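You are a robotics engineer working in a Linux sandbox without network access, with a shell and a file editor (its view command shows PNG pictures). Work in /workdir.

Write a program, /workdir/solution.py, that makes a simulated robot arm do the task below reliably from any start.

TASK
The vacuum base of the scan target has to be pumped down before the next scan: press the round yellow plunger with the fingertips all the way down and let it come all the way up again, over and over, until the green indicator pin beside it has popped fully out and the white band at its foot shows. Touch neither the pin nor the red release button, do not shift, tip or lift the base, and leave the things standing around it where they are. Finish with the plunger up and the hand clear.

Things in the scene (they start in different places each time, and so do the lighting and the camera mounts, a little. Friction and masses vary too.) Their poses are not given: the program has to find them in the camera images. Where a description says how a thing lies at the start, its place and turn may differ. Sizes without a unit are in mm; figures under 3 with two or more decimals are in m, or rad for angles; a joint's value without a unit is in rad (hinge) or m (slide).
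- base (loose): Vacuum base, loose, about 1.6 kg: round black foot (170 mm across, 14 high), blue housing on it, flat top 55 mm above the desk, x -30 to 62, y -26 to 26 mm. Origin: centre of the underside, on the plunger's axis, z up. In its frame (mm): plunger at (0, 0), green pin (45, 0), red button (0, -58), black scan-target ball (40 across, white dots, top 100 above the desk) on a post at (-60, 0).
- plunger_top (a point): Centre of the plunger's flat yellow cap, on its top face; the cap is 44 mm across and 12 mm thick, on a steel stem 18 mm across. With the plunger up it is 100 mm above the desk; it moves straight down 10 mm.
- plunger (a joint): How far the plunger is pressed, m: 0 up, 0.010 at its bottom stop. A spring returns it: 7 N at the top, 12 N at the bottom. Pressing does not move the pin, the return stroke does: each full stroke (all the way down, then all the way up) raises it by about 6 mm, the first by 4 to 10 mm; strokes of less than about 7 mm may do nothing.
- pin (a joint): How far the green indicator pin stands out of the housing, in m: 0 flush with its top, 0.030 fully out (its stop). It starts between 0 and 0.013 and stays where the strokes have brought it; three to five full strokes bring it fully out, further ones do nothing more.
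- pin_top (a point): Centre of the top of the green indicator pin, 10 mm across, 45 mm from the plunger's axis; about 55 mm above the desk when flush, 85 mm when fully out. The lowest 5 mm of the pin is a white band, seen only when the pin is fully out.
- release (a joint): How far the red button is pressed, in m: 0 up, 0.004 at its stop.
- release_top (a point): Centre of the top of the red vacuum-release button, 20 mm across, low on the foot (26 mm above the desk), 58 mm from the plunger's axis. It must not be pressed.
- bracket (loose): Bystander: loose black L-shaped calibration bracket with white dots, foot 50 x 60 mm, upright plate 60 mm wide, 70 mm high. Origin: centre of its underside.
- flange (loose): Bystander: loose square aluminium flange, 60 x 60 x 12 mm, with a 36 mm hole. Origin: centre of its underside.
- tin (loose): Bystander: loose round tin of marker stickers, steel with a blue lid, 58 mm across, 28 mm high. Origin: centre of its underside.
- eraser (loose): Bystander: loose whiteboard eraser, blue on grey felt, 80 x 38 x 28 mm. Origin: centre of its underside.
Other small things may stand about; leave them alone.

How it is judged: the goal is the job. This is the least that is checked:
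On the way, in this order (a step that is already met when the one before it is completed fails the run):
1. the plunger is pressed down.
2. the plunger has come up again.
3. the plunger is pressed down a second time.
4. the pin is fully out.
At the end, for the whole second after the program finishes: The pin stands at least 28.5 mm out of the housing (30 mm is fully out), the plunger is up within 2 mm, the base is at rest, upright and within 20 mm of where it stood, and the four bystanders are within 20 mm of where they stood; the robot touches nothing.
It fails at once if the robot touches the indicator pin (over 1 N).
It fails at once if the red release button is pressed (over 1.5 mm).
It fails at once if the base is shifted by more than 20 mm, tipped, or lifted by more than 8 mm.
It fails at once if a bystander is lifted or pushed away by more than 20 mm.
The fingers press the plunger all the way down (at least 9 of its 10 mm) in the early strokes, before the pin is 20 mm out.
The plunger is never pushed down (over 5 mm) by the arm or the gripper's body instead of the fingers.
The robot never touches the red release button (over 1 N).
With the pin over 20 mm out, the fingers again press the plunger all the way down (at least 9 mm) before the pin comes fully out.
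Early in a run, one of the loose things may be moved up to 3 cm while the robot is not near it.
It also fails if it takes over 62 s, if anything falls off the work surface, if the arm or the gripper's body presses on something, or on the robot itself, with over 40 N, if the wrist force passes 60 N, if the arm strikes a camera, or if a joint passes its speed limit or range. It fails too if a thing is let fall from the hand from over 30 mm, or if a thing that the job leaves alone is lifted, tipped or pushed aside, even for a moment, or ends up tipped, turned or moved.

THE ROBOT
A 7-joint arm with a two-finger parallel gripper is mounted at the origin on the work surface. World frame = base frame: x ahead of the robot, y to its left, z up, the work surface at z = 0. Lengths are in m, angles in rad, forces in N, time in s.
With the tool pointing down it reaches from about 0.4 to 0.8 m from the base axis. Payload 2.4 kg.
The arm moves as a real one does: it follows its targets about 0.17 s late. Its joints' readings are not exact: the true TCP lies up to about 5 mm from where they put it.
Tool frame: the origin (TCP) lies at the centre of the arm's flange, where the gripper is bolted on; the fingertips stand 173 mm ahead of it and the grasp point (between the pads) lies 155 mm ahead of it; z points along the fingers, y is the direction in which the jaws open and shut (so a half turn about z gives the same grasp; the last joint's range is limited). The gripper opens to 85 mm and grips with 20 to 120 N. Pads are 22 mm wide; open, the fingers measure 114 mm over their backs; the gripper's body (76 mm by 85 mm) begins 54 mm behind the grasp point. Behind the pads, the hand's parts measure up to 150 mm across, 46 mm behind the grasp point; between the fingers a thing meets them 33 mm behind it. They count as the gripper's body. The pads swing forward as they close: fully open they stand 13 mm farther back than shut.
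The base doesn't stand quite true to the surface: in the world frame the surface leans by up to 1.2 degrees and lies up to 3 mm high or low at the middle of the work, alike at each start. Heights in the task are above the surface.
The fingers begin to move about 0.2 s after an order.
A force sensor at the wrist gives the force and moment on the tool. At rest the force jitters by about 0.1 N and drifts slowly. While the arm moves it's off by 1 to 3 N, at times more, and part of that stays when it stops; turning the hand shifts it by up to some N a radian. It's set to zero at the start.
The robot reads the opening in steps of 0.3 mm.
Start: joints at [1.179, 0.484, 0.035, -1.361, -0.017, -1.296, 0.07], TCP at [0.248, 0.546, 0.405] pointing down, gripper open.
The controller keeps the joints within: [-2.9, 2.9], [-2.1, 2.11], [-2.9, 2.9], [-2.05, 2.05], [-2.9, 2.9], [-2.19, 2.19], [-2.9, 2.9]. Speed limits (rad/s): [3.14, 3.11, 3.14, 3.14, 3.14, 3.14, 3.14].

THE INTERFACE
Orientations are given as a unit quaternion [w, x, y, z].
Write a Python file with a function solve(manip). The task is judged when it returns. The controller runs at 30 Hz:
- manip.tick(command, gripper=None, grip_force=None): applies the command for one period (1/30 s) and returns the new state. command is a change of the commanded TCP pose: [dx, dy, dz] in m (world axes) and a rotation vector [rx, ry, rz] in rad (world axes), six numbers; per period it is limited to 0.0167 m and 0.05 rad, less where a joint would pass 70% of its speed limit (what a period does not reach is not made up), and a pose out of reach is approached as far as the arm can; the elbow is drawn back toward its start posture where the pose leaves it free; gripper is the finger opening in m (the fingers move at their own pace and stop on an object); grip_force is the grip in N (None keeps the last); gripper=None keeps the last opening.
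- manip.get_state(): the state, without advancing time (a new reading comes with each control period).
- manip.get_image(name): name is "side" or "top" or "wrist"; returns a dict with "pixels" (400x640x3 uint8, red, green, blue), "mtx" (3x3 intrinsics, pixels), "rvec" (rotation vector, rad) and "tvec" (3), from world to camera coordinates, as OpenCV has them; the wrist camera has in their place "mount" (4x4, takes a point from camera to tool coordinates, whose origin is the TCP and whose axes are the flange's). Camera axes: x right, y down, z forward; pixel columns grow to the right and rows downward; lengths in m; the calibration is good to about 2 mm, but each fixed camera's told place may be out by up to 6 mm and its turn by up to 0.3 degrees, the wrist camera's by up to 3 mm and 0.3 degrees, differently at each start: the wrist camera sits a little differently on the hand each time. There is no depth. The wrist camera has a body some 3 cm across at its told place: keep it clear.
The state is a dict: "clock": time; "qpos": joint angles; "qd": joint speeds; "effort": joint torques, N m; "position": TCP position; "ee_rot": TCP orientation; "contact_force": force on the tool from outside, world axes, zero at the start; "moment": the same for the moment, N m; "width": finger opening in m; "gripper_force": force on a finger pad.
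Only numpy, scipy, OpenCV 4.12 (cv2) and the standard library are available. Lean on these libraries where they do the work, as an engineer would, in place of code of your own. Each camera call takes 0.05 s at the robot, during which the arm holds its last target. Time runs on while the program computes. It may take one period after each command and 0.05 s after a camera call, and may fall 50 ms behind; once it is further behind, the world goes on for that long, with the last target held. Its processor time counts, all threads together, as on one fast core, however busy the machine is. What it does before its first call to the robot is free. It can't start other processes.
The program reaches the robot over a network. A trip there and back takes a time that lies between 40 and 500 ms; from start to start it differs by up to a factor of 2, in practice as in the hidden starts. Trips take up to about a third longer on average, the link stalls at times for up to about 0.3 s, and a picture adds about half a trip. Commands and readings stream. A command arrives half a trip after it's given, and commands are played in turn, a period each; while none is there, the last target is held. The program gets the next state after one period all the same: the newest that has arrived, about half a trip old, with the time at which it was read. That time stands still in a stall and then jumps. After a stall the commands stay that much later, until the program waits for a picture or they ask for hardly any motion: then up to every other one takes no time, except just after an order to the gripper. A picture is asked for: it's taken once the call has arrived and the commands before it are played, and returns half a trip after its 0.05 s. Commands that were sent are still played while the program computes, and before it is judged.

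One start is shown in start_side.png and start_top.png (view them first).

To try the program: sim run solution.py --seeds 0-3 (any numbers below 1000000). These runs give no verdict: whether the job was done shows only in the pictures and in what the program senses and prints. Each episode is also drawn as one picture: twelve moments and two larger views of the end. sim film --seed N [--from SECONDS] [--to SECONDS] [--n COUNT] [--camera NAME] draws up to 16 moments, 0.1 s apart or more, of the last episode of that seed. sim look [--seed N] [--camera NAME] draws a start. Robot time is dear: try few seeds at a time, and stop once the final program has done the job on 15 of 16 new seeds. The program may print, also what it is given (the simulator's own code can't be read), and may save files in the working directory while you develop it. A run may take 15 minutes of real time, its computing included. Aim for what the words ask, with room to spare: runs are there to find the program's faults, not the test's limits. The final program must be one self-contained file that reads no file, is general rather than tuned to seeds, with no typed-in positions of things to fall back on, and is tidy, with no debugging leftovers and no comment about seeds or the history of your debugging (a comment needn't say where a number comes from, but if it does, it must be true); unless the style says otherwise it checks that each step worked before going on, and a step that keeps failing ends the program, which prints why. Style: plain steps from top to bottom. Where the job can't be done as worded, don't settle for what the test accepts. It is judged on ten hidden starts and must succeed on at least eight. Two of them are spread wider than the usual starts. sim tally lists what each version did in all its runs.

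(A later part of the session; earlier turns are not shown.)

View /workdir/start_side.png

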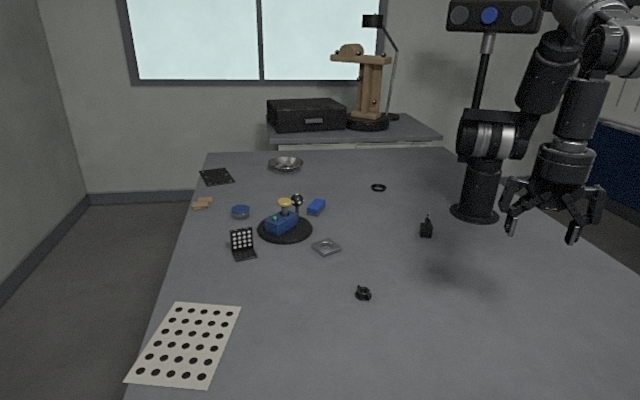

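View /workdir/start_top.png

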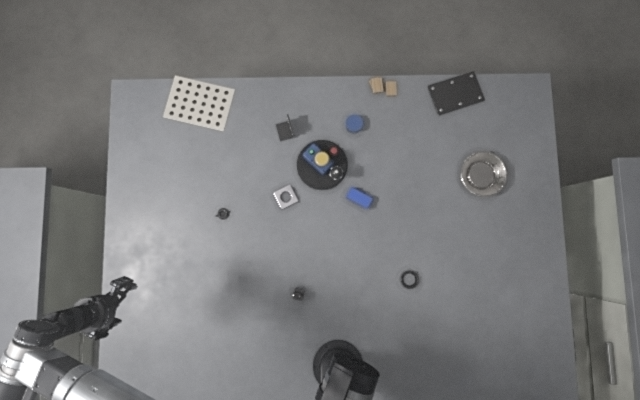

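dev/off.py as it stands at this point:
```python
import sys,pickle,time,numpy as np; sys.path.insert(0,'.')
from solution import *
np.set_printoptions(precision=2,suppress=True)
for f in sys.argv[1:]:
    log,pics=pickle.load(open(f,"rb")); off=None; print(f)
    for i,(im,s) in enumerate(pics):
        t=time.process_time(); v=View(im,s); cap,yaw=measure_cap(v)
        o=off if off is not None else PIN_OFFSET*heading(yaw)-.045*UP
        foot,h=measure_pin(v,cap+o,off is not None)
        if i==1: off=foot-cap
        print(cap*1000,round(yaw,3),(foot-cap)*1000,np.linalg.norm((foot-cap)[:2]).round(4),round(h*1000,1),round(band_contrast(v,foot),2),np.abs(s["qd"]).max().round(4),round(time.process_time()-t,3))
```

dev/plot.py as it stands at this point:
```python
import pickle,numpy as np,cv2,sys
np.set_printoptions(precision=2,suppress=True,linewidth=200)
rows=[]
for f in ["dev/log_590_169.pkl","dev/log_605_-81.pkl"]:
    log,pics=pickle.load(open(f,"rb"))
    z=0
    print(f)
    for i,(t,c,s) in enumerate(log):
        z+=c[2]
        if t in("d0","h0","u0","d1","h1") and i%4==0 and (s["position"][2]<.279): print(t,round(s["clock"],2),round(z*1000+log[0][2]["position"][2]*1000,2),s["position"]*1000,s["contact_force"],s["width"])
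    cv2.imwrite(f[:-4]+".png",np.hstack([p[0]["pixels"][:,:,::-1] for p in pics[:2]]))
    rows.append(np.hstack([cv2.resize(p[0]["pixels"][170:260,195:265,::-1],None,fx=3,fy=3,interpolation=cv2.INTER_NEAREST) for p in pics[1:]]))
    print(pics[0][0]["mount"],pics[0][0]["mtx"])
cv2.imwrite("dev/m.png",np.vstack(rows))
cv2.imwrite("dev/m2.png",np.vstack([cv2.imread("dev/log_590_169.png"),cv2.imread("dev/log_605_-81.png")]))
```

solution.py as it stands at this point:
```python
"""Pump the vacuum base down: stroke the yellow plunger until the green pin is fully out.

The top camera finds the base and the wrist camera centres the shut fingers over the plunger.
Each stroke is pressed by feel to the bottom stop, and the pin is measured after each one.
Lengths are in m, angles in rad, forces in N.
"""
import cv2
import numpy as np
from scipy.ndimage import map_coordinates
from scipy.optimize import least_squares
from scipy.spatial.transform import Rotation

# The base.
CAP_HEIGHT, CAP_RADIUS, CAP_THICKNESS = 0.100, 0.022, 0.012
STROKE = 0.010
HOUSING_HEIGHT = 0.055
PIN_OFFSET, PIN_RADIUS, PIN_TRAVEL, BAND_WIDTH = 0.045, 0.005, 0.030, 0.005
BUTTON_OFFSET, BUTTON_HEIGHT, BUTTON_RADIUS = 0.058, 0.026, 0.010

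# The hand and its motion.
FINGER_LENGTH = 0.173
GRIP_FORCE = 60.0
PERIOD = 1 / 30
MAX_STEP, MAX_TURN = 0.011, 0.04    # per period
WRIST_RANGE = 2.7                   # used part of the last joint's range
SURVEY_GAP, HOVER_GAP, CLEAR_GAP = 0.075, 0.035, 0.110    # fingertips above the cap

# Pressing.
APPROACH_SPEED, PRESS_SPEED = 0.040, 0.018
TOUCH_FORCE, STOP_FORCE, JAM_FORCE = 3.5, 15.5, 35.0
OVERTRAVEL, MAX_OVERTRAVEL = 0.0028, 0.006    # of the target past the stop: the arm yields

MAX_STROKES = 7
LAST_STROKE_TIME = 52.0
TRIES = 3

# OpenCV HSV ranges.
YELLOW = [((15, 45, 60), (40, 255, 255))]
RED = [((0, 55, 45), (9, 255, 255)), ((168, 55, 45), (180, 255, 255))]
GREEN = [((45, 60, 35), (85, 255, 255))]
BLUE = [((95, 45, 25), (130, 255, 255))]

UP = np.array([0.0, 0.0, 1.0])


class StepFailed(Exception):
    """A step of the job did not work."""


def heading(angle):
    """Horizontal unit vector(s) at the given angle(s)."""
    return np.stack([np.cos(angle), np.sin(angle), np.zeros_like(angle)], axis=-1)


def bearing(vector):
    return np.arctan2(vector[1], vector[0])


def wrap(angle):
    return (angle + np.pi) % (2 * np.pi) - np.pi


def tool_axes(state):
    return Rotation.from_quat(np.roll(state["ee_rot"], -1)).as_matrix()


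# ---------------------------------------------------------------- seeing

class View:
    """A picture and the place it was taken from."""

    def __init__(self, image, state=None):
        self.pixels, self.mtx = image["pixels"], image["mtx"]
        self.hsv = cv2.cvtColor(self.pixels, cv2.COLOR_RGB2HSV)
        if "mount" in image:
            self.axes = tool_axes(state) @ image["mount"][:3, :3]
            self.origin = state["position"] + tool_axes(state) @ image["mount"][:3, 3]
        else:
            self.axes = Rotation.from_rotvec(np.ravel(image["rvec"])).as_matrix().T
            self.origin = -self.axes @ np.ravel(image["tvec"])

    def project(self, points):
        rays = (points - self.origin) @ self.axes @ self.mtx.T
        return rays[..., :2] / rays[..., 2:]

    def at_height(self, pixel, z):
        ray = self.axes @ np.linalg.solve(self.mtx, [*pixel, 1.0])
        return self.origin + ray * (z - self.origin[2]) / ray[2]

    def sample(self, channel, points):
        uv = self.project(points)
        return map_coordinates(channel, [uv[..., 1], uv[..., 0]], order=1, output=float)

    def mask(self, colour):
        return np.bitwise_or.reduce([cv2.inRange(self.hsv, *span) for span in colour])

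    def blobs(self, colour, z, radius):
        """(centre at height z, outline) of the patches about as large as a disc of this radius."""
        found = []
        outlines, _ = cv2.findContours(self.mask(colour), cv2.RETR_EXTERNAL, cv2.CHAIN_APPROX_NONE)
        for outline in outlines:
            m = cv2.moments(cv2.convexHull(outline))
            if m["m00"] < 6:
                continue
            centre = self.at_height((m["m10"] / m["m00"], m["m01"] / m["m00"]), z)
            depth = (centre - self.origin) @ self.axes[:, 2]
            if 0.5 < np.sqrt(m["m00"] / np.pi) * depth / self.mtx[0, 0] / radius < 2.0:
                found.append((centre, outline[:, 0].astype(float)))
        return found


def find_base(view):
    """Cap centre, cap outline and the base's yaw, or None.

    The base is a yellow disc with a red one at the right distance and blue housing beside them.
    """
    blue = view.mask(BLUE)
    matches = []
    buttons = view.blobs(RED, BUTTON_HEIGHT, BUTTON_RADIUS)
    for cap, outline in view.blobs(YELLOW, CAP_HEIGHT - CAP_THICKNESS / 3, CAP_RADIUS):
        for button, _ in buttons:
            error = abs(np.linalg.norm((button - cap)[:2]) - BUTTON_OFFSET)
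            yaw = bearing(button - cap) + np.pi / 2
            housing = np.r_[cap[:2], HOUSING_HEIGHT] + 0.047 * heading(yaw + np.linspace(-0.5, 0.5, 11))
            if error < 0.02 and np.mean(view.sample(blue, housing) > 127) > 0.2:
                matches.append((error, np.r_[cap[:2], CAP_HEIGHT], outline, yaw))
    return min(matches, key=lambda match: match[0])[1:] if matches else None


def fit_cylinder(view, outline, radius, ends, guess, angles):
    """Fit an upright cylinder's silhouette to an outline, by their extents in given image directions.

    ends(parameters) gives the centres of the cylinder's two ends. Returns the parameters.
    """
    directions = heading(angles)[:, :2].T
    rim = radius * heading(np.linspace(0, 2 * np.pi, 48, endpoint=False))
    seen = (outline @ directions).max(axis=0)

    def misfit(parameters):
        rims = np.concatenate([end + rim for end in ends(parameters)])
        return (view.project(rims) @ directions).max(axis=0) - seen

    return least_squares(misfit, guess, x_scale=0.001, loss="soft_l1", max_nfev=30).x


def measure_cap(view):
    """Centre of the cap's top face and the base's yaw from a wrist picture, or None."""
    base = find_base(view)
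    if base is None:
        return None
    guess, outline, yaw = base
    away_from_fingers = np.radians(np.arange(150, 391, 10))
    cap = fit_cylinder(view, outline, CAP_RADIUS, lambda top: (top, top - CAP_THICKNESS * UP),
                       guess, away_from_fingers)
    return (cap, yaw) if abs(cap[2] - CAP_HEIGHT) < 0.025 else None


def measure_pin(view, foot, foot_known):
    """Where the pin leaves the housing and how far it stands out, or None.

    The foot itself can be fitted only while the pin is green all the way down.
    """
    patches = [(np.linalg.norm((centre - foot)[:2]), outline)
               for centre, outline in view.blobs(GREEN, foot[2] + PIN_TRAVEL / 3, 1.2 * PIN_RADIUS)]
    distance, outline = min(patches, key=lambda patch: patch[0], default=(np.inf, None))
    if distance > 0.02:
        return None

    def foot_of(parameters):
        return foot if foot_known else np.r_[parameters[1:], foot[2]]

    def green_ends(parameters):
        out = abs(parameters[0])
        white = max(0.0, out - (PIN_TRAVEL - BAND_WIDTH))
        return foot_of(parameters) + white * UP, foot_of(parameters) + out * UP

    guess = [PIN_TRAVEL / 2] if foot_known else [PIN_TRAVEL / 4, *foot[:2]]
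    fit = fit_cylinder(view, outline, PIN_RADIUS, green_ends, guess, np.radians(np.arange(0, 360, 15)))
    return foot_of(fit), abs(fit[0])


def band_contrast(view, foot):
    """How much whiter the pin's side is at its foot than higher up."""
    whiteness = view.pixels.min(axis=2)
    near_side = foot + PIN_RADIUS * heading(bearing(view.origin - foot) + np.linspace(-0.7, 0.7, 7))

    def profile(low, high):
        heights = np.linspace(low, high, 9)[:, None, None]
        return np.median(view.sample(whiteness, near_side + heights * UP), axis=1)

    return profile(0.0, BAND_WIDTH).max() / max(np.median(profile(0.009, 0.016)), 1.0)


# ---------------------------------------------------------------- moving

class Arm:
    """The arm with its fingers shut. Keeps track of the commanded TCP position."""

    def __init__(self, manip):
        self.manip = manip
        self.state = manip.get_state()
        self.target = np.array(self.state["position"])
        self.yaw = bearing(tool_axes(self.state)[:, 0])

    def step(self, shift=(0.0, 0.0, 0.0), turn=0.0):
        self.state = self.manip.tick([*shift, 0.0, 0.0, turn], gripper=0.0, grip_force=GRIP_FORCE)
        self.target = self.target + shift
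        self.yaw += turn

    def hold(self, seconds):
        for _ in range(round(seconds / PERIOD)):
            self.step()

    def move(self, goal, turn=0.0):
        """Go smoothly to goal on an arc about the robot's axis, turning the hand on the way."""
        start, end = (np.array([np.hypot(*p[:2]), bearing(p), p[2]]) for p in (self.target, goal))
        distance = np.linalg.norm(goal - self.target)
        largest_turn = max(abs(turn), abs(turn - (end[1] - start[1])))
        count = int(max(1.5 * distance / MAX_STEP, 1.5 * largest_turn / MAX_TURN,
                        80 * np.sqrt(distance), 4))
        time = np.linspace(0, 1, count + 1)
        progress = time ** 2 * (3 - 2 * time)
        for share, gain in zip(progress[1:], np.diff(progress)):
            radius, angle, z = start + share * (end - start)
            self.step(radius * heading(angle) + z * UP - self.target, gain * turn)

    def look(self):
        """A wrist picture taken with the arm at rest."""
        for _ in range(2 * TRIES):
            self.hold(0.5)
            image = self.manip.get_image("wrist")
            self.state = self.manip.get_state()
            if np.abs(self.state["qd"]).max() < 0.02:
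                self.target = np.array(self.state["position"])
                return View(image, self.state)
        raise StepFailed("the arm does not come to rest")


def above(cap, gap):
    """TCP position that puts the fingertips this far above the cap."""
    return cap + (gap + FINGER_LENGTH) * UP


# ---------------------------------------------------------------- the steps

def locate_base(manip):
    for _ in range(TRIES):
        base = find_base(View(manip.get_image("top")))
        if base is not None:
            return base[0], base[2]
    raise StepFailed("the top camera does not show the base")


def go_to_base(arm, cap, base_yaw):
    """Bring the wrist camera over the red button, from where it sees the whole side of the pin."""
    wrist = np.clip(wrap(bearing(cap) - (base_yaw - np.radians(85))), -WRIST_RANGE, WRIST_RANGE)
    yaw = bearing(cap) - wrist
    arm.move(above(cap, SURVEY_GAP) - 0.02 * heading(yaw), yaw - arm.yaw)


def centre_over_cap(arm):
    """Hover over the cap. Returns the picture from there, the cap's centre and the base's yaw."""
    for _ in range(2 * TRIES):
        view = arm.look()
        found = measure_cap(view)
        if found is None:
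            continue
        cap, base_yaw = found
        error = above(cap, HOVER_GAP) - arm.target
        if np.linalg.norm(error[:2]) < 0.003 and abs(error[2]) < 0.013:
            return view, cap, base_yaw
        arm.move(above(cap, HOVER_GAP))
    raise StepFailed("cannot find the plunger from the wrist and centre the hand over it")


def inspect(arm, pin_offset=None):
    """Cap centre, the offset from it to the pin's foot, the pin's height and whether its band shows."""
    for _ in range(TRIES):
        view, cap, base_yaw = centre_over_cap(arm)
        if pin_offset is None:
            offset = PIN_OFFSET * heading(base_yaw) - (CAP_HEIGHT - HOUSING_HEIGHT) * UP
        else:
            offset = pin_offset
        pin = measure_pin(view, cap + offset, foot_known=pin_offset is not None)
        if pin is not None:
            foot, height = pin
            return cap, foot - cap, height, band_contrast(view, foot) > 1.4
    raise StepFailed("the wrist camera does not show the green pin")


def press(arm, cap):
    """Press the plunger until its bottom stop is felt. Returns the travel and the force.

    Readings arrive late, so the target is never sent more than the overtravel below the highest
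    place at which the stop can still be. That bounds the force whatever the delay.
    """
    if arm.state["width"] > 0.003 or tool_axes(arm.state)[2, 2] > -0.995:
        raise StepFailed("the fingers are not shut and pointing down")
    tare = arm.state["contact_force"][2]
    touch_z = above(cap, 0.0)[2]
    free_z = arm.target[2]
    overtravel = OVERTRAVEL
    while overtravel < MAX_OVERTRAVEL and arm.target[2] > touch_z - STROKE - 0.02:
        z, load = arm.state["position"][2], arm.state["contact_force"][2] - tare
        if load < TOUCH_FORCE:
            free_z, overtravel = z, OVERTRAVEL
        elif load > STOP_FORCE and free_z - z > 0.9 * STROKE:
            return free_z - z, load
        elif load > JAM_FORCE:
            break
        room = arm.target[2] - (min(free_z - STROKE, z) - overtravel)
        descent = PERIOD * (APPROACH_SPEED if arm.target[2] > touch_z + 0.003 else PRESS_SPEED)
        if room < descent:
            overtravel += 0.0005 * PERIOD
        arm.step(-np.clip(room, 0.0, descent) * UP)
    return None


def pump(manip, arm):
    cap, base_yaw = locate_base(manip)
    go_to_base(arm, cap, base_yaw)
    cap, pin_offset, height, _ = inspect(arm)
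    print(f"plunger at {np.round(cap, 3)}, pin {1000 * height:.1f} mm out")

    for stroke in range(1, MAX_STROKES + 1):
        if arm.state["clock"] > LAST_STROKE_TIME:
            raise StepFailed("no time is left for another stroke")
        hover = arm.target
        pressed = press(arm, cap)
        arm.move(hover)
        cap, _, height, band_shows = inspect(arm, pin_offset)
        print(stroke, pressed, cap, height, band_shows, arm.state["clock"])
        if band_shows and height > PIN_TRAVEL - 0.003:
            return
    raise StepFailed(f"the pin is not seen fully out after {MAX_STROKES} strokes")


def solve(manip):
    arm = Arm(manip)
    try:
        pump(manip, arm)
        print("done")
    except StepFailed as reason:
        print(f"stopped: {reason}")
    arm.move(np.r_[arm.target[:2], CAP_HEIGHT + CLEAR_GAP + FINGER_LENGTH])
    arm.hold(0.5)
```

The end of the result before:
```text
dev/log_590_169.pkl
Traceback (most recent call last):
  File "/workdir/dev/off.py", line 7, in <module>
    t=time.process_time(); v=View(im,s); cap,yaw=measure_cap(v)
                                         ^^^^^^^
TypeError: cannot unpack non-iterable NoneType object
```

```bash
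cd /workdir; cat > dev/t.py <<'E'
import sys,pickle,time,numpy as np; sys.path.insert(0,'.')
from solution import *
log,pics=pickle.load(open("dev/log_590_169.pkl","rb"))
v=View(*pics[0])
print([c for c,_ in v.blobs(RED,.026,.01)],[c for c,_ in v.blobs(YELLOW,.096,.022)])
b=find_base(v); print(b and (b[0],b[2]))
print(v.hsv[200:206,300],v.hsv[170,250:256])
if b: print(fit_cylinder(v, b[1], CAP_RADIUS, lambda top: (top, top - CAP_THICKNESS * UP),b[0], np.radians(np.arange(150, 391, 10))))
E
python3 dev/t.py
```

```text
[array([0.64494647, 0.15771548, 0.026     ])] [array([0.58469564, 0.16158123, 0.096     ])]
(array([0.58469564, 0.16158123, 0.1       ]), np.float64(1.5067232352551623))
[[ 27 109 232]
 [ 27 108 231]
 [ 27 108 231]
 [ 27 108 231]
 [ 27 109 232]
 [ 27 108 231]] [[111 102 185]
 [111 102 183]
 [110 102 183]
 [110 101 184]
 [110 100 183]
 [110 102 182]]
[0.60239426 0.15817823 0.15122291]
```

```bash
cd /workdir; cat > dev/t.py <<'E'
import sys,pickle,time,numpy as np; sys.path.insert(0,'.')
from solution import *
rows=[]
for f in ["dev/log_590_169.pkl","dev/log_605_-81.pkl"]:
  log,pics=pickle.load(open(f,"rb")); r=[]
  for i in (0,5):
    v=View(*pics[i]); im=v.pixels[:,:,::-1].copy()
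    m=np.dstack([v.mask(BLUE)//2,v.mask(GREEN)|v.mask(YELLOW),v.mask(RED)|v.mask(YELLOW)])
    r+=[im[90:300,210:390],m[90:300,210:390]]
  rows.append(np.hstack(r))
cv2.imwrite("dev/m.png",cv2.resize(np.vstack(rows),None,fx=2,fy=2,interpolation=0))
E
python3 dev/t.py
```

View /workdir/dev/m.png

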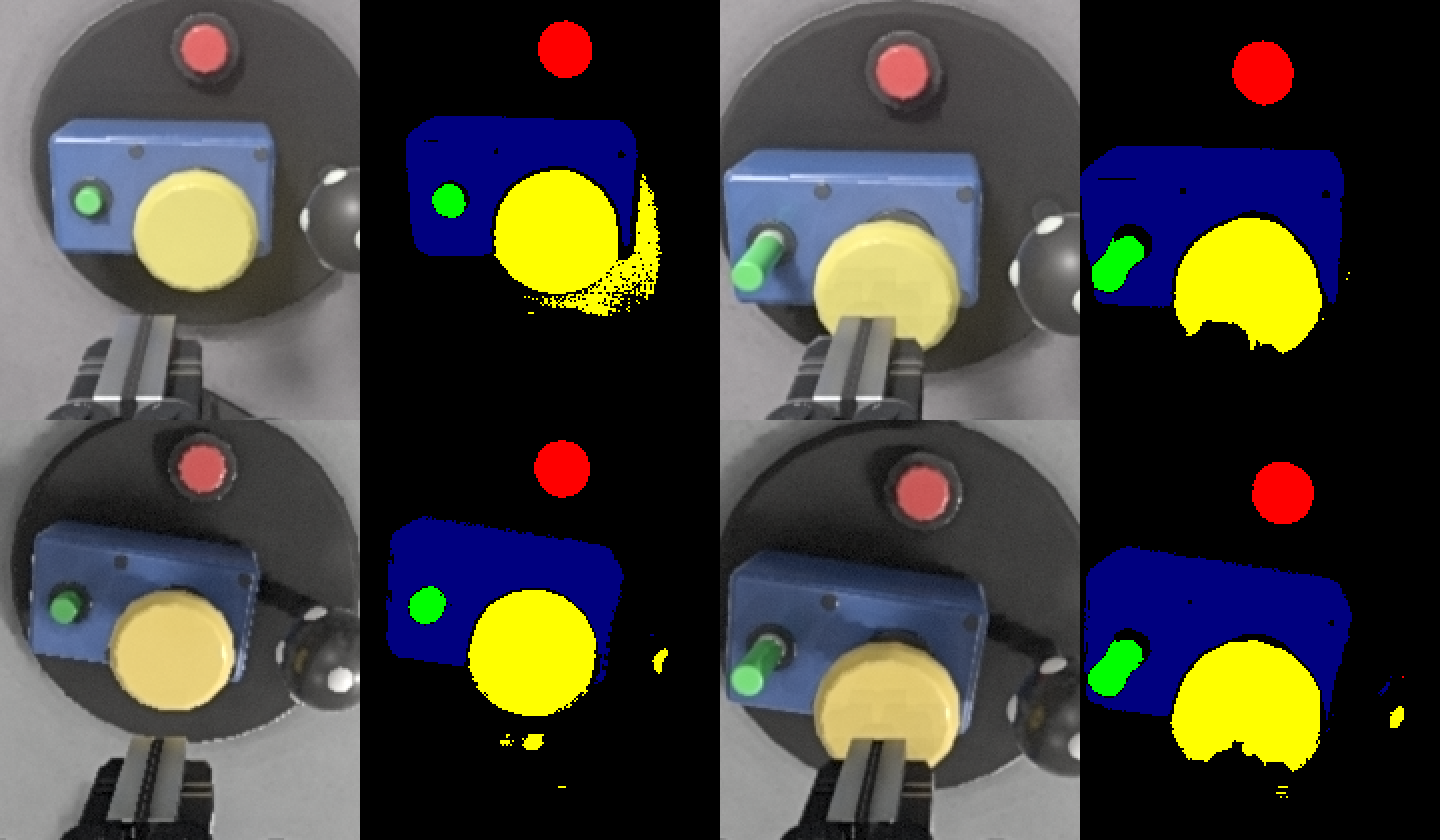

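```bash
cd /workdir; python3 - <<'E'
s=open('solution.py').read()
a=s.index("# OpenCV HSV ranges."); b=s.index("UP = np")
s=s[:a]+'''# Colours: middle and half width of the hue in degrees, and the share of a patch's strongest
# chroma at which its edge is drawn.
YELLOW, RED, GREEN, BLUE = (54, 26, 0.5), (0, 20, 0.5), (130, 40, 0.35), (222, 35, 0.5)
MIN_CHROMA = 14

'''+s[b:]
s=s.replace('''        self.hsv = cv2.cvtColor(self.pixels, cv2.COLOR_RGB2HSV)
''','''        hue, saturation, value = cv2.split(cv2.cvtColor(self.pixels, cv2.COLOR_RGB2HSV))
        self.hue, self.chroma = hue, cv2.multiply(saturation, value, scale=1 / 255)
''')
a=s.index("    def mask(self"); b=s.index("def find_base")
s=s[:a]+'''    def mask(self, colour):
        middle, half_width, _ = colour
        hue_fits = np.abs(wrap(np.radians(2.0 * np.arange(256) - middle))) < np.radians(half_width)
        return cv2.LUT(self.hue, hue_fits.astype(np.uint8)) & (self.chroma > MIN_CHROMA)

    def blobs(self, colour, z, radius):
        """(centre at height z, outline) of the patches about as large as a disc of this radius."""
        found = []
        _, labels, stats, _ = cv2.connectedComponentsWithStats(self.mask(colour))
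        for label in np.flatnonzero(stats[1:, cv2.CC_STAT_AREA] >= 12) + 1:
            left, top, width, height, _ = stats[label].tolist()
            box = np.s_[top:top + height, left:left + width]
            chroma = self.chroma[box] * (labels[box] == label)
            core = (chroma > colour[2] * cv2.blur(chroma, (3, 3)).max()).astype(np.uint8)
            outlines, _ = cv2.findContours(core, cv2.RETR_EXTERNAL, cv2.CHAIN_APPROX_NONE,
                                           offset=(left, top))
            outline = cv2.convexHull(max(outlines, key=cv2.contourArea))
            m = cv2.moments(outline)
            if m["m00"] < 4:
                continue
            centre = self.at_height((m["m10"] / m["m00"], m["m01"] / m["m00"]), z)
            depth = (centre - self.origin) @ self.axes[:, 2]
            if 0.45 < np.sqrt(m["m00"] / np.pi) * depth / self.mtx[0, 0] / radius < 2.0:
                found.append((centre, outline[:, 0].astype(float)))
        return found


'''+s[b:]
s=s.replace("np.mean(view.sample(blue, housing) > 127) > 0.2","view.sample(blue, housing).mean() > 0.2")
open('solution.py','w').write(s)
E
python3 dev/off.py dev/log_*.pkl
```

```text
dev/log_590_169.pkl
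[583.03 171.74  85.33] 1.36 [ 10.61  46.46 -45.  ] 0.0477 9.9 0.89 0.0424 0.028
[582.39 172.3   87.07] 1.367 [ 10.66  46.44 -45.  ] 0.0476 9.0 0.86 0.0221 0.021
[582.49 172.31  87.17] 1.366 [ 10.66  46.44 -45.  ] 0.0476 13.3 0.87 0.0099 0.02
[582.36 172.46  87.12] 1.367 [ 10.66  46.44 -45.  ] 0.0476 19.3 1.09 0.0012 0.019
[582.62 172.37  87.55] 1.364 [ 10.66  46.44 -45.  ] 0.0476 25.2 1.07 0.0018 0.02
[582.35 172.43  87.08] 1.368 [ 10.66  46.44 -45.  ] 0.0476 31.9 1.61 0.0033 0.02
[582.41 172.47  87.11] 1.364 [ 10.66  46.44 -45.  ] 0.0476 32.0 1.64 0.0026 0.019
[582.44 172.46  87.19] 1.364 [ 10.66  46.44 -45.  ] 0.0476 31.6 1.62 0.0031 0.018
dev/log_605_-81.pkl
[612.67 -78.98  84.4 ] -1.303 [ 11.66 -47.5  -45.  ] 0.0489 12.4 0.58 0.0982 0.023
[613.02 -78.71  87.12] -1.305 [ 11.3  -47.39 -45.  ] 0.0487 12.4 0.56 0.0551 0.021
[613.21 -78.67  87.  ] -1.307 [ 11.3  -47.39 -45.  ] 0.0487 19.1 1.11 0.0029 0.018
[613.17 -78.65  87.21] -1.305 [ 11.3  -47.39 -45.  ] 0.0487 26.1 1.05 0.0038 0.019
[613.14 -78.64  87.4 ] -1.305 [ 11.3  -47.39 -45.  ] 0.0487 32.3 1.91 0.0028 0.017
[613.1  -78.66  87.45] -1.304 [ 11.3  -47.39 -45.  ] 0.0487 32.4 2.14 0.0033 0.019
[613.17 -78.72  87.33] -1.305 [ 11.3  -47.39 -45.  ] 0.0487 32.3 1.97 0.0021 0.019
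[612.97 -78.71  87.58] -1.305 [ 11.3  -47.39 -45.  ] 0.0487 32.5 1.96 0.0019 0.019
```

```bash
cd /workdir; cat > dev/t.py <<'E'
import sys,pickle,time,numpy as np; sys.path.insert(0,'.')
from solution import *
rows=[]
for f in ["dev/log_590_169.pkl","dev/log_605_-81.pkl"]:
  log,pics=pickle.load(open(f,"rb")); r=[]
  for i in (0,5):
    v=View(*pics[i]); S=4; im=cv2.resize(v.pixels[:,:,::-1],None,fx=S,fy=S,interpolation=cv2.INTER_CUBIC)
    cap,yaw=measure_cap(v); _,o,_=find_base(v)
    def dr(p,c): cv2.polylines(im,[np.round((p+.5)*S-.5).astype(np.int32)],True,c,1)
    dr(o,(0,0,255)); rim=heading(np.linspace(0,6.283,60))
    for c,col in ((cap,(255,0,0)),(v.at_height(v.project(cap),.099),(0,255,0))):
      dr(v.project(c+.022*rim),col); dr(v.project(c-.086*UP+.085*rim),col); dr(v.project(c-.074*UP+.058*heading(yaw-np.pi/2)+.01*rim),col)
    r+=[im[75*S:275*S,215*S:410*S]]
  rows.append(np.hstack(r))
cv2.imwrite("dev/m.png",np.vstack(rows))
E
python3 dev/t.py
```

View /workdir/dev/m.png

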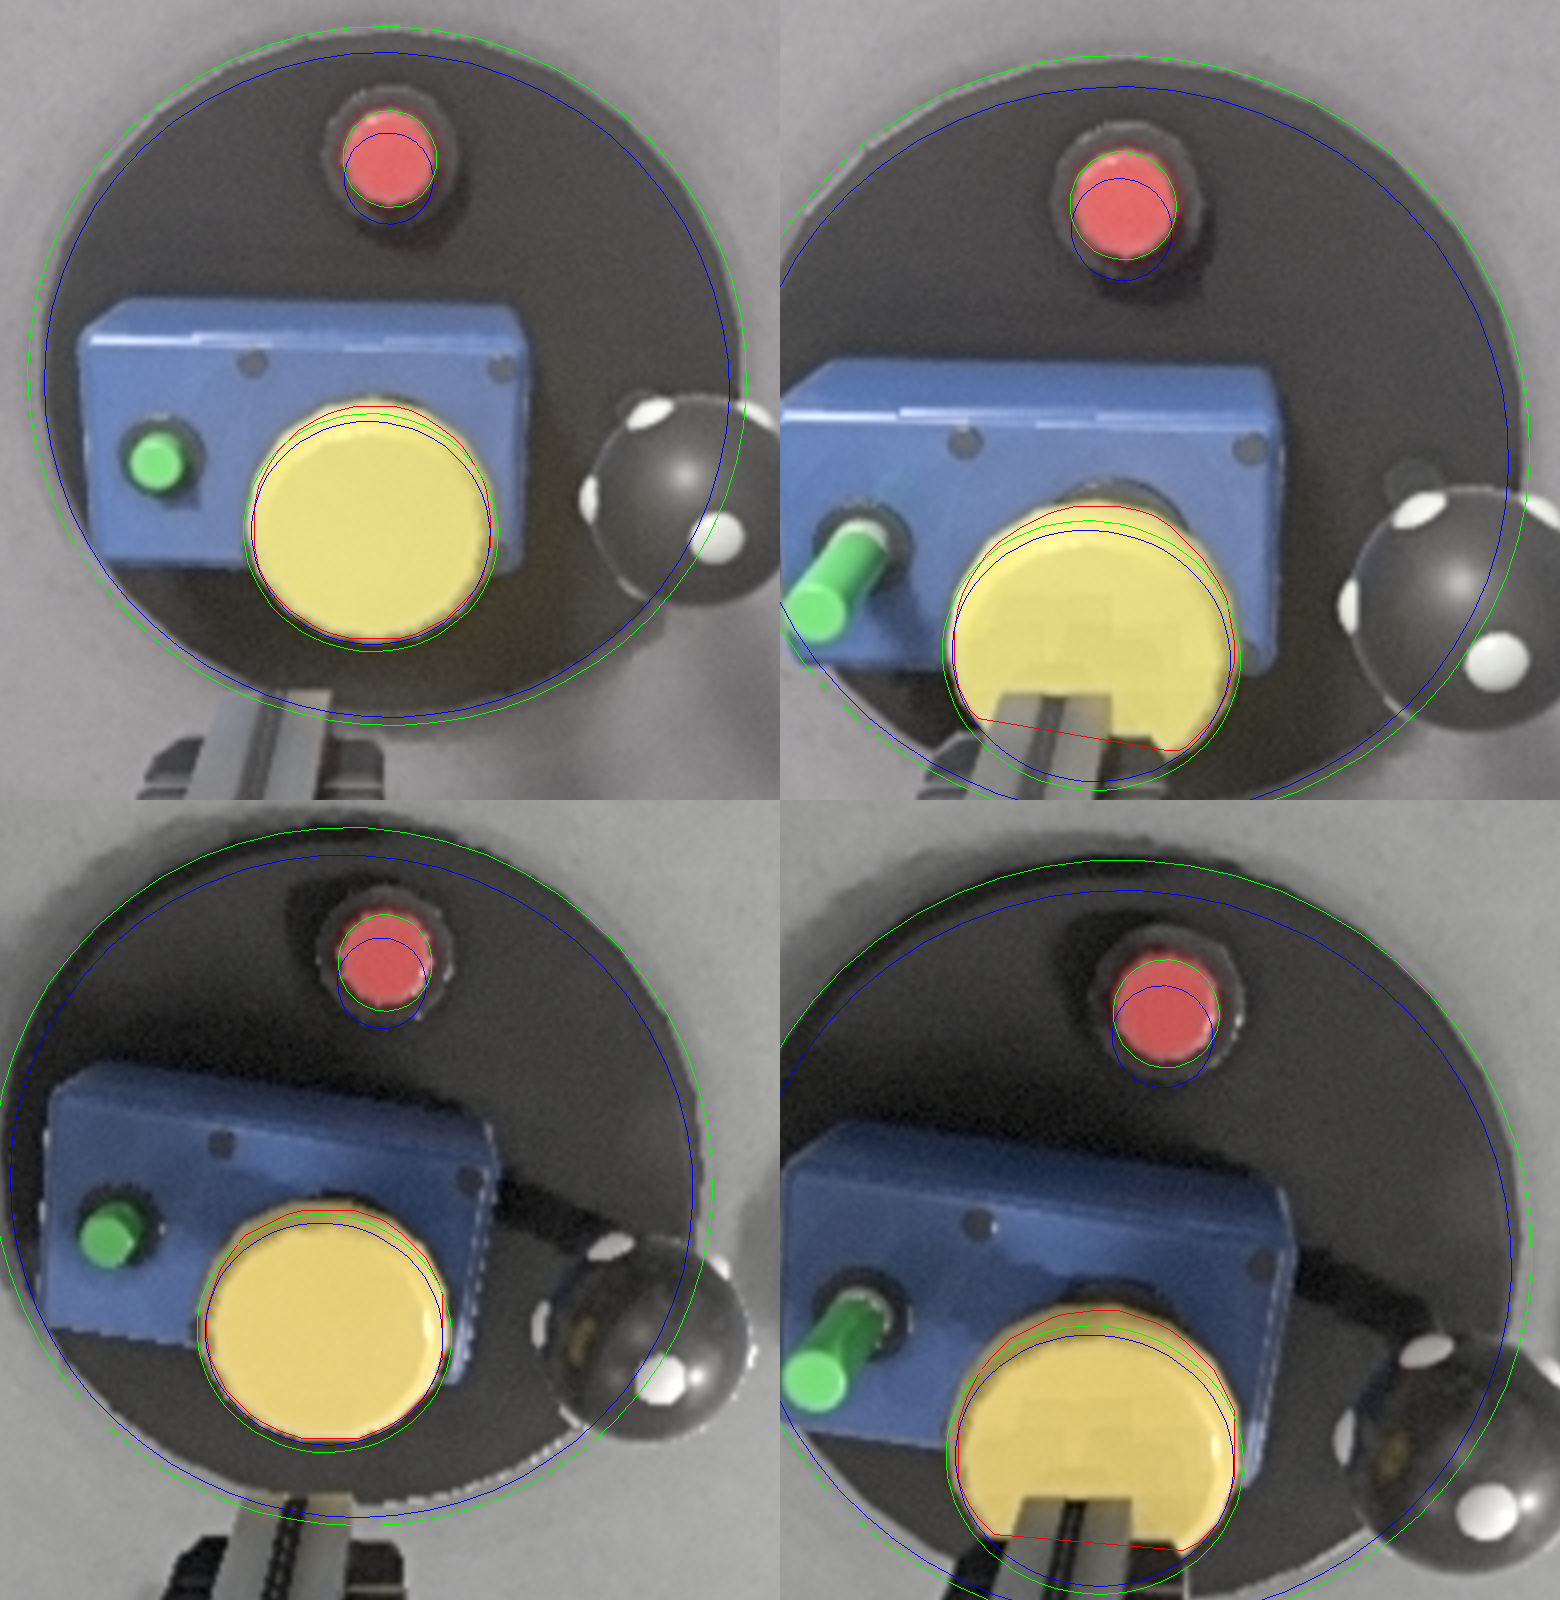

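```bash
cd /workdir; cat > solution.py <<'E'
"""Pump the vacuum base down: stroke the yellow plunger until the green pin is fully out.

The top camera finds the base and the wrist camera centres the shut fingers over the plunger.
Each stroke is pressed by feel to the bottom stop, and the pin is measured after each one.
Lengths are in m, angles in rad, forces in N, times in s.
"""
from collections import namedtuple

import cv2
import numpy as np
from scipy.ndimage import map_coordinates
from scipy.optimize import least_squares
from scipy.spatial.transform import Rotation

# The base.
CAP_HEIGHT, CAP_RADIUS, CAP_THICKNESS, CAP_BEVEL = 0.100, 0.022, 0.012, 0.002
STROKE = 0.010
HOUSING_HEIGHT = 0.055
PIN_OFFSET, PIN_RADIUS, PIN_TRAVEL, BAND_WIDTH = 0.045, 0.005, 0.030, 0.005
BUTTON_OFFSET, BUTTON_HEIGHT, BUTTON_RADIUS = 0.058, 0.026, 0.010

# The hand and its motion.
FINGER_LENGTH = 0.173
GRIP_FORCE = 60.0
PERIOD = 1 / 30
MAX_STEP, MAX_TURN = 0.011, 0.04    # per period
WRIST_RANGE = 2.7                   # used part of the last joint's range
SURVEY_GAP, HOVER_GAP, CLEAR_GAP = 0.075, 0.035, 0.110    # fingertips above the cap

# Pressing. The arm yields under load, so its target has to go past the stop: the overtravel.
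APPROACH_SPEED, PRESS_SPEED, CREEP_SPEED = 0.040, 0.018, 0.0005
TOUCH_FORCE, STOP_FORCE, JAM_FORCE = 3.5, 15.5, 35.0
OVERTRAVEL, MAX_OVERTRAVEL = 0.0026, 0.005

# When to give up.
TRIES = 3
MAX_STROKES = 8
LAST_STROKE_TIME = 52.0

# Colours: middle and half width of the hue in degrees, and the share of a patch's strongest
# chroma at which its edge is drawn.
YELLOW, RED, GREEN, BLUE = (54, 26, 0.5), (0, 20, 0.5), (130, 40, 0.35), (222, 35, 0.5)
MIN_CHROMA = 14
BAND_CONTRAST = 1.35

UP = np.array([0.0, 0.0, 1.0])

Base = namedtuple("Base", "cap button yaw cap_outline")
Pin = namedtuple("Pin", "foot height band_shows")


class StepFailed(Exception):
    """A step of the job did not work."""


def heading(angle):
    """Horizontal unit vector(s) at the given angle(s)."""
    return np.stack([np.cos(angle), np.sin(angle), np.zeros_like(angle)], axis=-1)


def bearing(vector):
    return np.arctan2(vector[1], vector[0])


def wrap(angle):
    return (angle + np.pi) % (2 * np.pi) - np.pi


def tool_axes(state):
    return Rotation.from_quat(np.roll(state["ee_rot"], -1)).as_matrix()


def above(cap, gap):
    """TCP position that puts the fingertips this far above the cap."""
    return cap + (gap + FINGER_LENGTH) * UP


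# ---------------------------------------------------------------- seeing

class View:
    """A picture and the place it was taken from."""

    def __init__(self, image, state=None):
        self.pixels, self.mtx = image["pixels"], image["mtx"]
        self.hue, saturation, value = cv2.split(cv2.cvtColor(self.pixels, cv2.COLOR_RGB2HSV))
        self.chroma = cv2.multiply(saturation, value, scale=1 / 255)
        if "mount" in image:
            self.axes = tool_axes(state) @ image["mount"][:3, :3]
            self.origin = state["position"] + tool_axes(state) @ image["mount"][:3, 3]
        else:
            self.axes = Rotation.from_rotvec(np.ravel(image["rvec"])).as_matrix().T
            self.origin = -self.axes @ np.ravel(image["tvec"])

    def project(self, points):
        rays = (points - self.origin) @ self.axes @ self.mtx.T
        return rays[..., :2] / rays[..., 2:]

    def at_height(self, pixel, z):
        ray = self.axes @ np.linalg.solve(self.mtx, [*pixel, 1.0])
        return self.origin + ray * (z - self.origin[2]) / ray[2]

    def sample(self, channel, points):
        uv = self.project(points)
        return map_coordinates(channel, [uv[..., 1], uv[..., 0]], order=1, output=float)

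    def mask(self, colour):
        middle, half_width, _ = colour
        hue_fits = np.abs(wrap(np.radians(2.0 * np.arange(256) - middle))) < np.radians(half_width)
        return cv2.LUT(self.hue, hue_fits.astype(np.uint8)) & (self.chroma > MIN_CHROMA)

    def patches(self, colour, z, radius):
        """(centre at height z, outline) of the patches about as large as a disc of this radius."""
        found = []
        _, labels, stats, _ = cv2.connectedComponentsWithStats(self.mask(colour))
        for label in np.flatnonzero(stats[1:, cv2.CC_STAT_AREA] >= 12) + 1:
            left, top, width, height, _ = stats[label].tolist()
            box = np.s_[top:top + height, left:left + width]
            chroma = self.chroma[box] * (labels[box] == label)
            core = (chroma > colour[2] * cv2.blur(chroma, (3, 3)).max()).astype(np.uint8)
            outlines, _ = cv2.findContours(core, cv2.RETR_EXTERNAL, cv2.CHAIN_APPROX_NONE,
                                           offset=(left, top))
            outline = cv2.convexHull(max(outlines, key=cv2.contourArea))
            m = cv2.moments(outline)
            if m["m00"] < 4:
                continue
            centre = self.at_height((m["m10"] / m["m00"], m["m01"] / m["m00"]), z)
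            depth = (centre - self.origin) @ self.axes[:, 2]
            if 0.45 < np.sqrt(m["m00"] / np.pi) * depth / self.mtx[0, 0] / radius < 2.0:
                found.append((centre, outline[:, 0].astype(float)))
        return found

    def fit_cylinder(self, outline, angles, shape, guess):
        """Fit an upright cylinder to an outline, by their extents in the given image directions.

        shape(*parameters) gives the centres of the two ends and the radius. Returns the parameters.
        """
        directions = heading(angles)[:, :2].T
        circle = heading(np.linspace(0, 2 * np.pi, 48, endpoint=False))
        seen = (outline @ directions).max(axis=0)

        def misfit(parameters):
            bottom, top, radius = shape(*parameters)
            rims = np.concatenate([bottom + radius * circle, top + radius * circle])
            return (self.project(rims) @ directions).max(axis=0) - seen

        return least_squares(misfit, guess, x_scale=0.001, loss="soft_l1", max_nfev=30).x


def find_base(view):
    """A yellow disc with a red one at the right distance and blue housing beside them, or None."""
    blue = view.mask(BLUE)
    buttons = view.patches(RED, BUTTON_HEIGHT, BUTTON_RADIUS)
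    best, least_error = None, 0.02
    for cap, outline in view.patches(YELLOW, CAP_HEIGHT - CAP_THICKNESS / 2, CAP_RADIUS):
        for button, _ in buttons:
            error = abs(np.linalg.norm((button - cap)[:2]) - BUTTON_OFFSET)
            yaw = bearing(button - cap) + np.pi / 2
            housing = np.r_[cap[:2], HOUSING_HEIGHT] + PIN_OFFSET * heading(yaw + np.linspace(-0.5, 0.5, 11))
            if error < least_error and view.sample(blue, housing).mean() > 0.2:
                best, least_error = Base(np.r_[cap[:2], CAP_HEIGHT], button, yaw, outline), error
    return best


def measure_base(view):
    """The base in a wrist picture, its cap fitted where the fingers do not hide it, or None."""
    base = find_base(view)
    if base is None:
        return None

    def shape(x, y, radius):
        top = np.array([x, y, CAP_HEIGHT])
        return top - (CAP_THICKNESS - CAP_BEVEL) * UP, top - CAP_BEVEL * UP, radius

    away_from_fingers = np.radians(np.arange(160, 381, 10))
    x, y, radius = view.fit_cylinder(base.cap_outline, away_from_fingers, shape, [*base.cap[:2], CAP_RADIUS])
    if abs(radius - CAP_RADIUS) > 0.004:
        return None
    cap = np.array([x, y, CAP_HEIGHT])
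    return base._replace(cap=cap, yaw=bearing(base.button - cap) + np.pi / 2)


def measure_pin(view, foot, fit_foot):
    """The pin that leaves the housing at foot, or None.

    With fit_foot the foot is only a guess; that needs a pin that is green all the way down.
    """
    patches = [(np.linalg.norm((centre - foot)[:2]), outline)
               for centre, outline in view.patches(GREEN, foot[2] + PIN_TRAVEL / 3, 1.2 * PIN_RADIUS)]
    distance, outline = min(patches, key=lambda patch: patch[0], default=(np.inf, None))
    if distance > 0.02:
        return None

    def green_part(height, radius, x=foot[0], y=foot[1]):
        white = max(0.0, abs(height) - (PIN_TRAVEL - BAND_WIDTH))
        return np.array([x, y, foot[2] + white]), np.array([x, y, foot[2] + abs(height)]), radius

    guess = [PIN_TRAVEL / 3, PIN_RADIUS, *(foot[:2] if fit_foot else [])]
    fit = view.fit_cylinder(outline, np.radians(np.arange(0, 360, 15)), green_part, guess)
    if fit_foot:
        foot = np.r_[fit[2:], foot[2]]
    return Pin(foot, abs(fit[0]), band_contrast(view, foot) > BAND_CONTRAST)


def band_contrast(view, foot):
    """How many times whiter the pin's side is at its foot than higher up."""
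    whiteness = view.pixels.min(axis=2)
    near_side = foot + PIN_RADIUS * heading(bearing(view.origin - foot) + np.linspace(-0.7, 0.7, 7))

    def profile(low, high):
        heights = np.linspace(low, high, 9)[:, None, None]
        return np.median(view.sample(whiteness, near_side + heights * UP), axis=1)

    return profile(0.0, BAND_WIDTH).max() / max(np.median(profile(0.009, 0.016)), 1.0)


def plunger_depth(view, base, first):
    """How far the cap is below where it first stood: a lower cap seems nearer the camera's foot."""
    drift = ((base.cap - base.button) - (first.cap - first.button))[:2]
    to_camera = view.origin - base.cap
    return to_camera[2] * (drift @ to_camera[:2]) / (to_camera[:2] @ to_camera[:2])


# ---------------------------------------------------------------- moving

class Arm:
    """The arm with its fingers shut. Keeps track of the commanded TCP position."""

    def __init__(self, manip):
        self.manip = manip
        self.state = manip.get_state()
        self.target = np.array(self.state["position"])

    def step(self, shift=(0.0, 0.0, 0.0), turn=0.0):
        self.state = self.manip.tick([*shift, 0.0, 0.0, turn], gripper=0.0, grip_force=GRIP_FORCE)
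        self.target = self.target + shift

    def hold(self, seconds):
        for _ in range(round(seconds / PERIOD)):
            self.step()

    def move(self, goal, turn=0.0):
        """Go smoothly to goal on an arc about the robot's axis, turning the hand on the way."""
        start, end = (np.array([np.hypot(*p[:2]), bearing(p), p[2]]) for p in (self.target, goal))
        distance = np.linalg.norm(goal - self.target)
        largest_turn = max(abs(turn), abs(turn - (end[1] - start[1])))
        count = int(max(1.5 * distance / MAX_STEP, 1.5 * largest_turn / MAX_TURN, 90 * np.sqrt(distance), 4))
        time = np.linspace(0, 1, count + 1)
        progress = time ** 2 * (3 - 2 * time)
        for share, gain in zip(progress[1:], np.diff(progress)):
            radius, angle, z = start + share * (end - start)
            self.step(radius * heading(angle) + z * UP - self.target, gain * turn)

    def look(self):
        """A wrist picture taken at rest: at the target, or where the picture before was taken."""
        for _ in range(2 * TRIES):
            self.hold(0.5)
            image = self.manip.get_image("wrist")
            self.state = self.manip.get_state()
            expected, self.target = self.target, np.array(self.state["position"])
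            if np.linalg.norm(self.target - expected) < 0.0015:
                return View(image, self.state)
        raise StepFailed("the arm does not come to rest")


# ---------------------------------------------------------------- the steps

def locate_base(manip):
    for _ in range(TRIES):
        base = find_base(View(manip.get_image("top")))
        if base is not None:
            return base
    raise StepFailed("the top camera does not show the base")


def go_to_base(arm, base):
    """Bring the wrist camera over the red button, from where it sees the side of the pin."""
    camera_side = base.yaw - np.radians(85)
    wrist = np.clip(wrap(bearing(base.cap) - camera_side), -WRIST_RANGE, WRIST_RANGE)
    yaw = bearing(base.cap) - wrist
    arm.move(above(base.cap, SURVEY_GAP) - 0.02 * heading(yaw), yaw - bearing(tool_axes(arm.state)[:, 0]))


def centre_over_cap(arm):
    """Hover over the cap. Returns the base and the pin as they stand before pumping."""
    for _ in range(2 * TRIES):
        view = arm.look()
        base = measure_base(view)
        if base is None:
            continue
        if np.linalg.norm(above(base.cap, HOVER_GAP) - arm.target) > 0.003:
            arm.move(above(base.cap, HOVER_GAP))
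            continue
        foot = np.r_[base.cap[:2], HOUSING_HEIGHT] + PIN_OFFSET * heading(base.yaw)
        pin = measure_pin(view, foot, fit_foot=True)
        if pin is not None:
            return base, pin
    raise StepFailed("cannot centre the hand over the plunger with the pin in view")


def press(arm, cap):
    """Press the plunger until its bottom stop is felt. Returns the travel, or None if it is not.

    Readings arrive late, so the target is never sent more than the overtravel below the highest
    place at which the stop can still be. That bounds the force whatever the delay.
    """
    if arm.state["width"] > 0.003 or tool_axes(arm.state)[2, 2] > -0.995:
        raise StepFailed("the fingers are not shut and pointing down")
    tare = arm.state["contact_force"][2]
    nominal_z = above(cap, 0.0)[2]
    free_z, overtravel = arm.target[2], OVERTRAVEL
    while overtravel < MAX_OVERTRAVEL and arm.target[2] > nominal_z - STROKE - 0.018:
        z, load = arm.state["position"][2], arm.state["contact_force"][2] - tare
        if load < TOUCH_FORCE:
            free_z = z
        elif load > STOP_FORCE and free_z - z > 0.9 * STROKE:
            return free_z - z
        elif load > JAM_FORCE:
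            break
        room = arm.target[2] - (min(free_z - STROKE, z) - overtravel)
        descent = PERIOD * (APPROACH_SPEED if arm.target[2] > nominal_z + 0.005 else PRESS_SPEED)
        if room < descent and load >= TOUCH_FORCE:
            overtravel += CREEP_SPEED * PERIOD
        if arm.state["clock"] > LAST_STROKE_TIME + 5.0:
            break
        arm.step(-np.clip(room, 0.0, descent) * UP)
    return None


def inspect(arm, first_base, first_pin):
    """Check that the plunger has come up again. Returns the base and the pin as they stand now."""
    for _ in range(TRIES):
        view = arm.look()
        base = measure_base(view)
        if base is None:
            trouble = "the wrist camera has lost the base"
        elif plunger_depth(view, base, first_base) > 0.002:
            trouble = "the plunger has not come up again"
        else:
            pin = measure_pin(view, first_pin.foot + base.button - first_base.button, fit_foot=False)
            if pin is not None:
                return base, pin
            trouble = "the wrist camera has lost the pin"
    raise StepFailed(trouble)


def pump(arm, first_base, first_pin):
    """Stroke the plunger until the pin is fully out."""
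    base, pin, misses = first_base, first_pin, 0
    for stroke in range(1, MAX_STROKES + 1):
        if arm.state["clock"] > LAST_STROKE_TIME:
            raise StepFailed("no time is left for another stroke")
        hover, height_before = above(base.cap, HOVER_GAP), pin.height
        travel = press(arm, base.cap)
        arm.move(hover)
        base, pin = inspect(arm, first_base, first_pin)
        if travel is None:
            misses += 1
            if misses == TRIES:
                raise StepFailed("the plunger's bottom stop is not felt")
            continue
        print(f"stroke {stroke}: pressed {1000 * travel:.1f} mm, pin {1000 * pin.height:.1f} mm out, "
              f"white band {'seen' if pin.band_shows else 'not seen'}")
        # Should the light hide the band, a pin that a full stroke no longer raises is at its stop.
        at_stop = pin.band_shows or pin.height - height_before < 0.002
        if at_stop and pin.height > PIN_TRAVEL - 0.0035:
            return
    raise StepFailed(f"the pin is not fully out after {MAX_STROKES} strokes")


def solve(manip):
    arm = Arm(manip)
    try:
        go_to_base(arm, locate_base(manip))
        base, pin = centre_over_cap(arm)
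        print(f"plunger at {np.round(base.cap[:2], 3)}, pin {1000 * pin.height:.1f} mm out")
        pump(arm, base, pin)
        print("done: the pin is fully out and the plunger is up")
    except StepFailed as reason:
        print(f"stopped: {reason}")
    arm.move(np.r_[arm.target[:2], CAP_HEIGHT + CLEAR_GAP + FINGER_LENGTH])
    arm.hold(0.5)
E
cat > dev/off.py <<'E'
import sys,pickle,time,numpy as np; sys.path.insert(0,'.')
from solution import *
np.set_printoptions(precision=2,suppress=True)
for f in sys.argv[1:]:
    log,pics=pickle.load(open(f,"rb")); b0=None; print(f)
    for i,(im,s) in enumerate(pics):
        t=time.process_time(); v=View(im,s); b=measure_base(v)
        if b0 is None:
            p=measure_pin(v,np.r_[b.cap[:2],.055]+PIN_OFFSET*heading(b.yaw),True); d=0
        else: p=measure_pin(v,p0.foot+b.button-b0.button,False); d=plunger_depth(v,b,b0)
        if i==1: b0,p0=b,p
        print(b.cap*1000,round(b.yaw,3),"pinr",np.linalg.norm((p.foot-b.cap)[:2]).round(4),"btn",np.linalg.norm((b.button-b.cap)[:2]).round(4),"h",round(p.height*1000,1),"band",round(band_contrast(v,p.foot),2),"depth",round(d*1000,2),round(time.process_time()-t,3))
E
python3 dev/off.py dev/log_*.pkl
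cat > dev/wrap.py <<'E'
# builds a logging copy of the solution
s=open('/workdir/solution.py').read()
s+='''
import pickle
_solve=solve
class _M:
    def __init__(s,m): s.m=m; s.log=[]; s.pics=[]; s.top=None
    def get_state(s): return s.m.get_state()
    def tick(s,c,**k):
        r=s.m.tick(c,**k); s.log.append(("",np.array(c),r)); return r
    def get_image(s,n):
        im=s.m.get_image(n)
        if n=="wrist": s.pics.append((im,s.m.get_state()))
        else: s.top=im; print("top picture returned at",s.m.get_state()["clock"])
        return im
def solve(manip):
    m=_M(manip); _solve(m)
    p=m.pics[-1][1]; print("q",np.round(p["qpos"],2),"pics",len(m.pics))
    pickle.dump((m.log,m.pics),open("dev/run_%.0f_%.0f.pkl"%tuple(p["position"][:2]*1000),"wb"))
'''
open('/workdir/dev/logged.py','w').write(s)
E
python3 dev/wrap.py
```

```text
dev/log_590_169.pkl
[588.33 170.03 100.  ] 1.359 pinr 0.0455 btn 0.0581 h 5.3 band 0.98 depth 0 0.032
[588.29 169.89 100.  ] 1.36 pinr 0.0456 btn 0.0582 h 5.3 band 0.97 depth 0 0.028
[588.36 169.92 100.  ] 1.359 pinr 0.0456 btn 0.0581 h 9.4 band 0.86 depth 0.05 0.027
[588.27 170.05 100.  ] 1.361 pinr 0.0457 btn 0.0583 h 15.6 band 1.1 depth -0.24 0.028
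[588.37 170.04 100.  ] 1.357 pinr 0.0455 btn 0.0581 h 21.8 band 1.06 depth -0.03 0.027
[588.28 170.01 100.  ] 1.361 pinr 0.0457 btn 0.0583 h 28.9 band 1.61 depth -0.19 0.026
[588.31 170.06 100.  ] 1.357 pinr 0.0455 btn 0.0583 h 29.2 band 1.64 depth -0.27 0.027
[588.31 170.06 100.  ] 1.358 pinr 0.0455 btn 0.0583 h 28.9 band 1.62 depth -0.24 0.031
dev/log_605_-81.pkl
[606.81 -80.11 100.  ] -1.302 pinr 0.0465 btn 0.0591 h 7.2 band 0.58 depth 0 0.03
[606.8 -80.1 100. ] -1.301 pinr 0.0462 btn 0.0592 h 9.2 band 0.56 depth 0 0.026
[606.91 -80.08 100.  ] -1.303 pinr 0.0461 btn 0.059 h 15.6 band 1.09 depth 0.32 0.026
[606.98 -80.04 100.  ] -1.301 pinr 0.0462 btn 0.0592 h 23.3 band 0.97 depth 0.07 0.031
[607.01 -80.03 100.  ] -1.301 pinr 0.0462 btn 0.0592 h 29.9 band 1.91 depth -0.07 0.036
[606.98 -80.05 100.  ] -1.301 pinr 0.0462 btn 0.0591 h 29.9 band 2.08 depth 0.21 0.039
[606.99 -80.11 100.  ] -1.302 pinr 0.0461 btn 0.0591 h 29.8 band 1.91 depth 0.21 0.039
[606.94 -80.05 100.  ] -1.301 pinr 0.0462 btn 0.0592 h 30.2 band 1.99 depth -0.11 0.029
```

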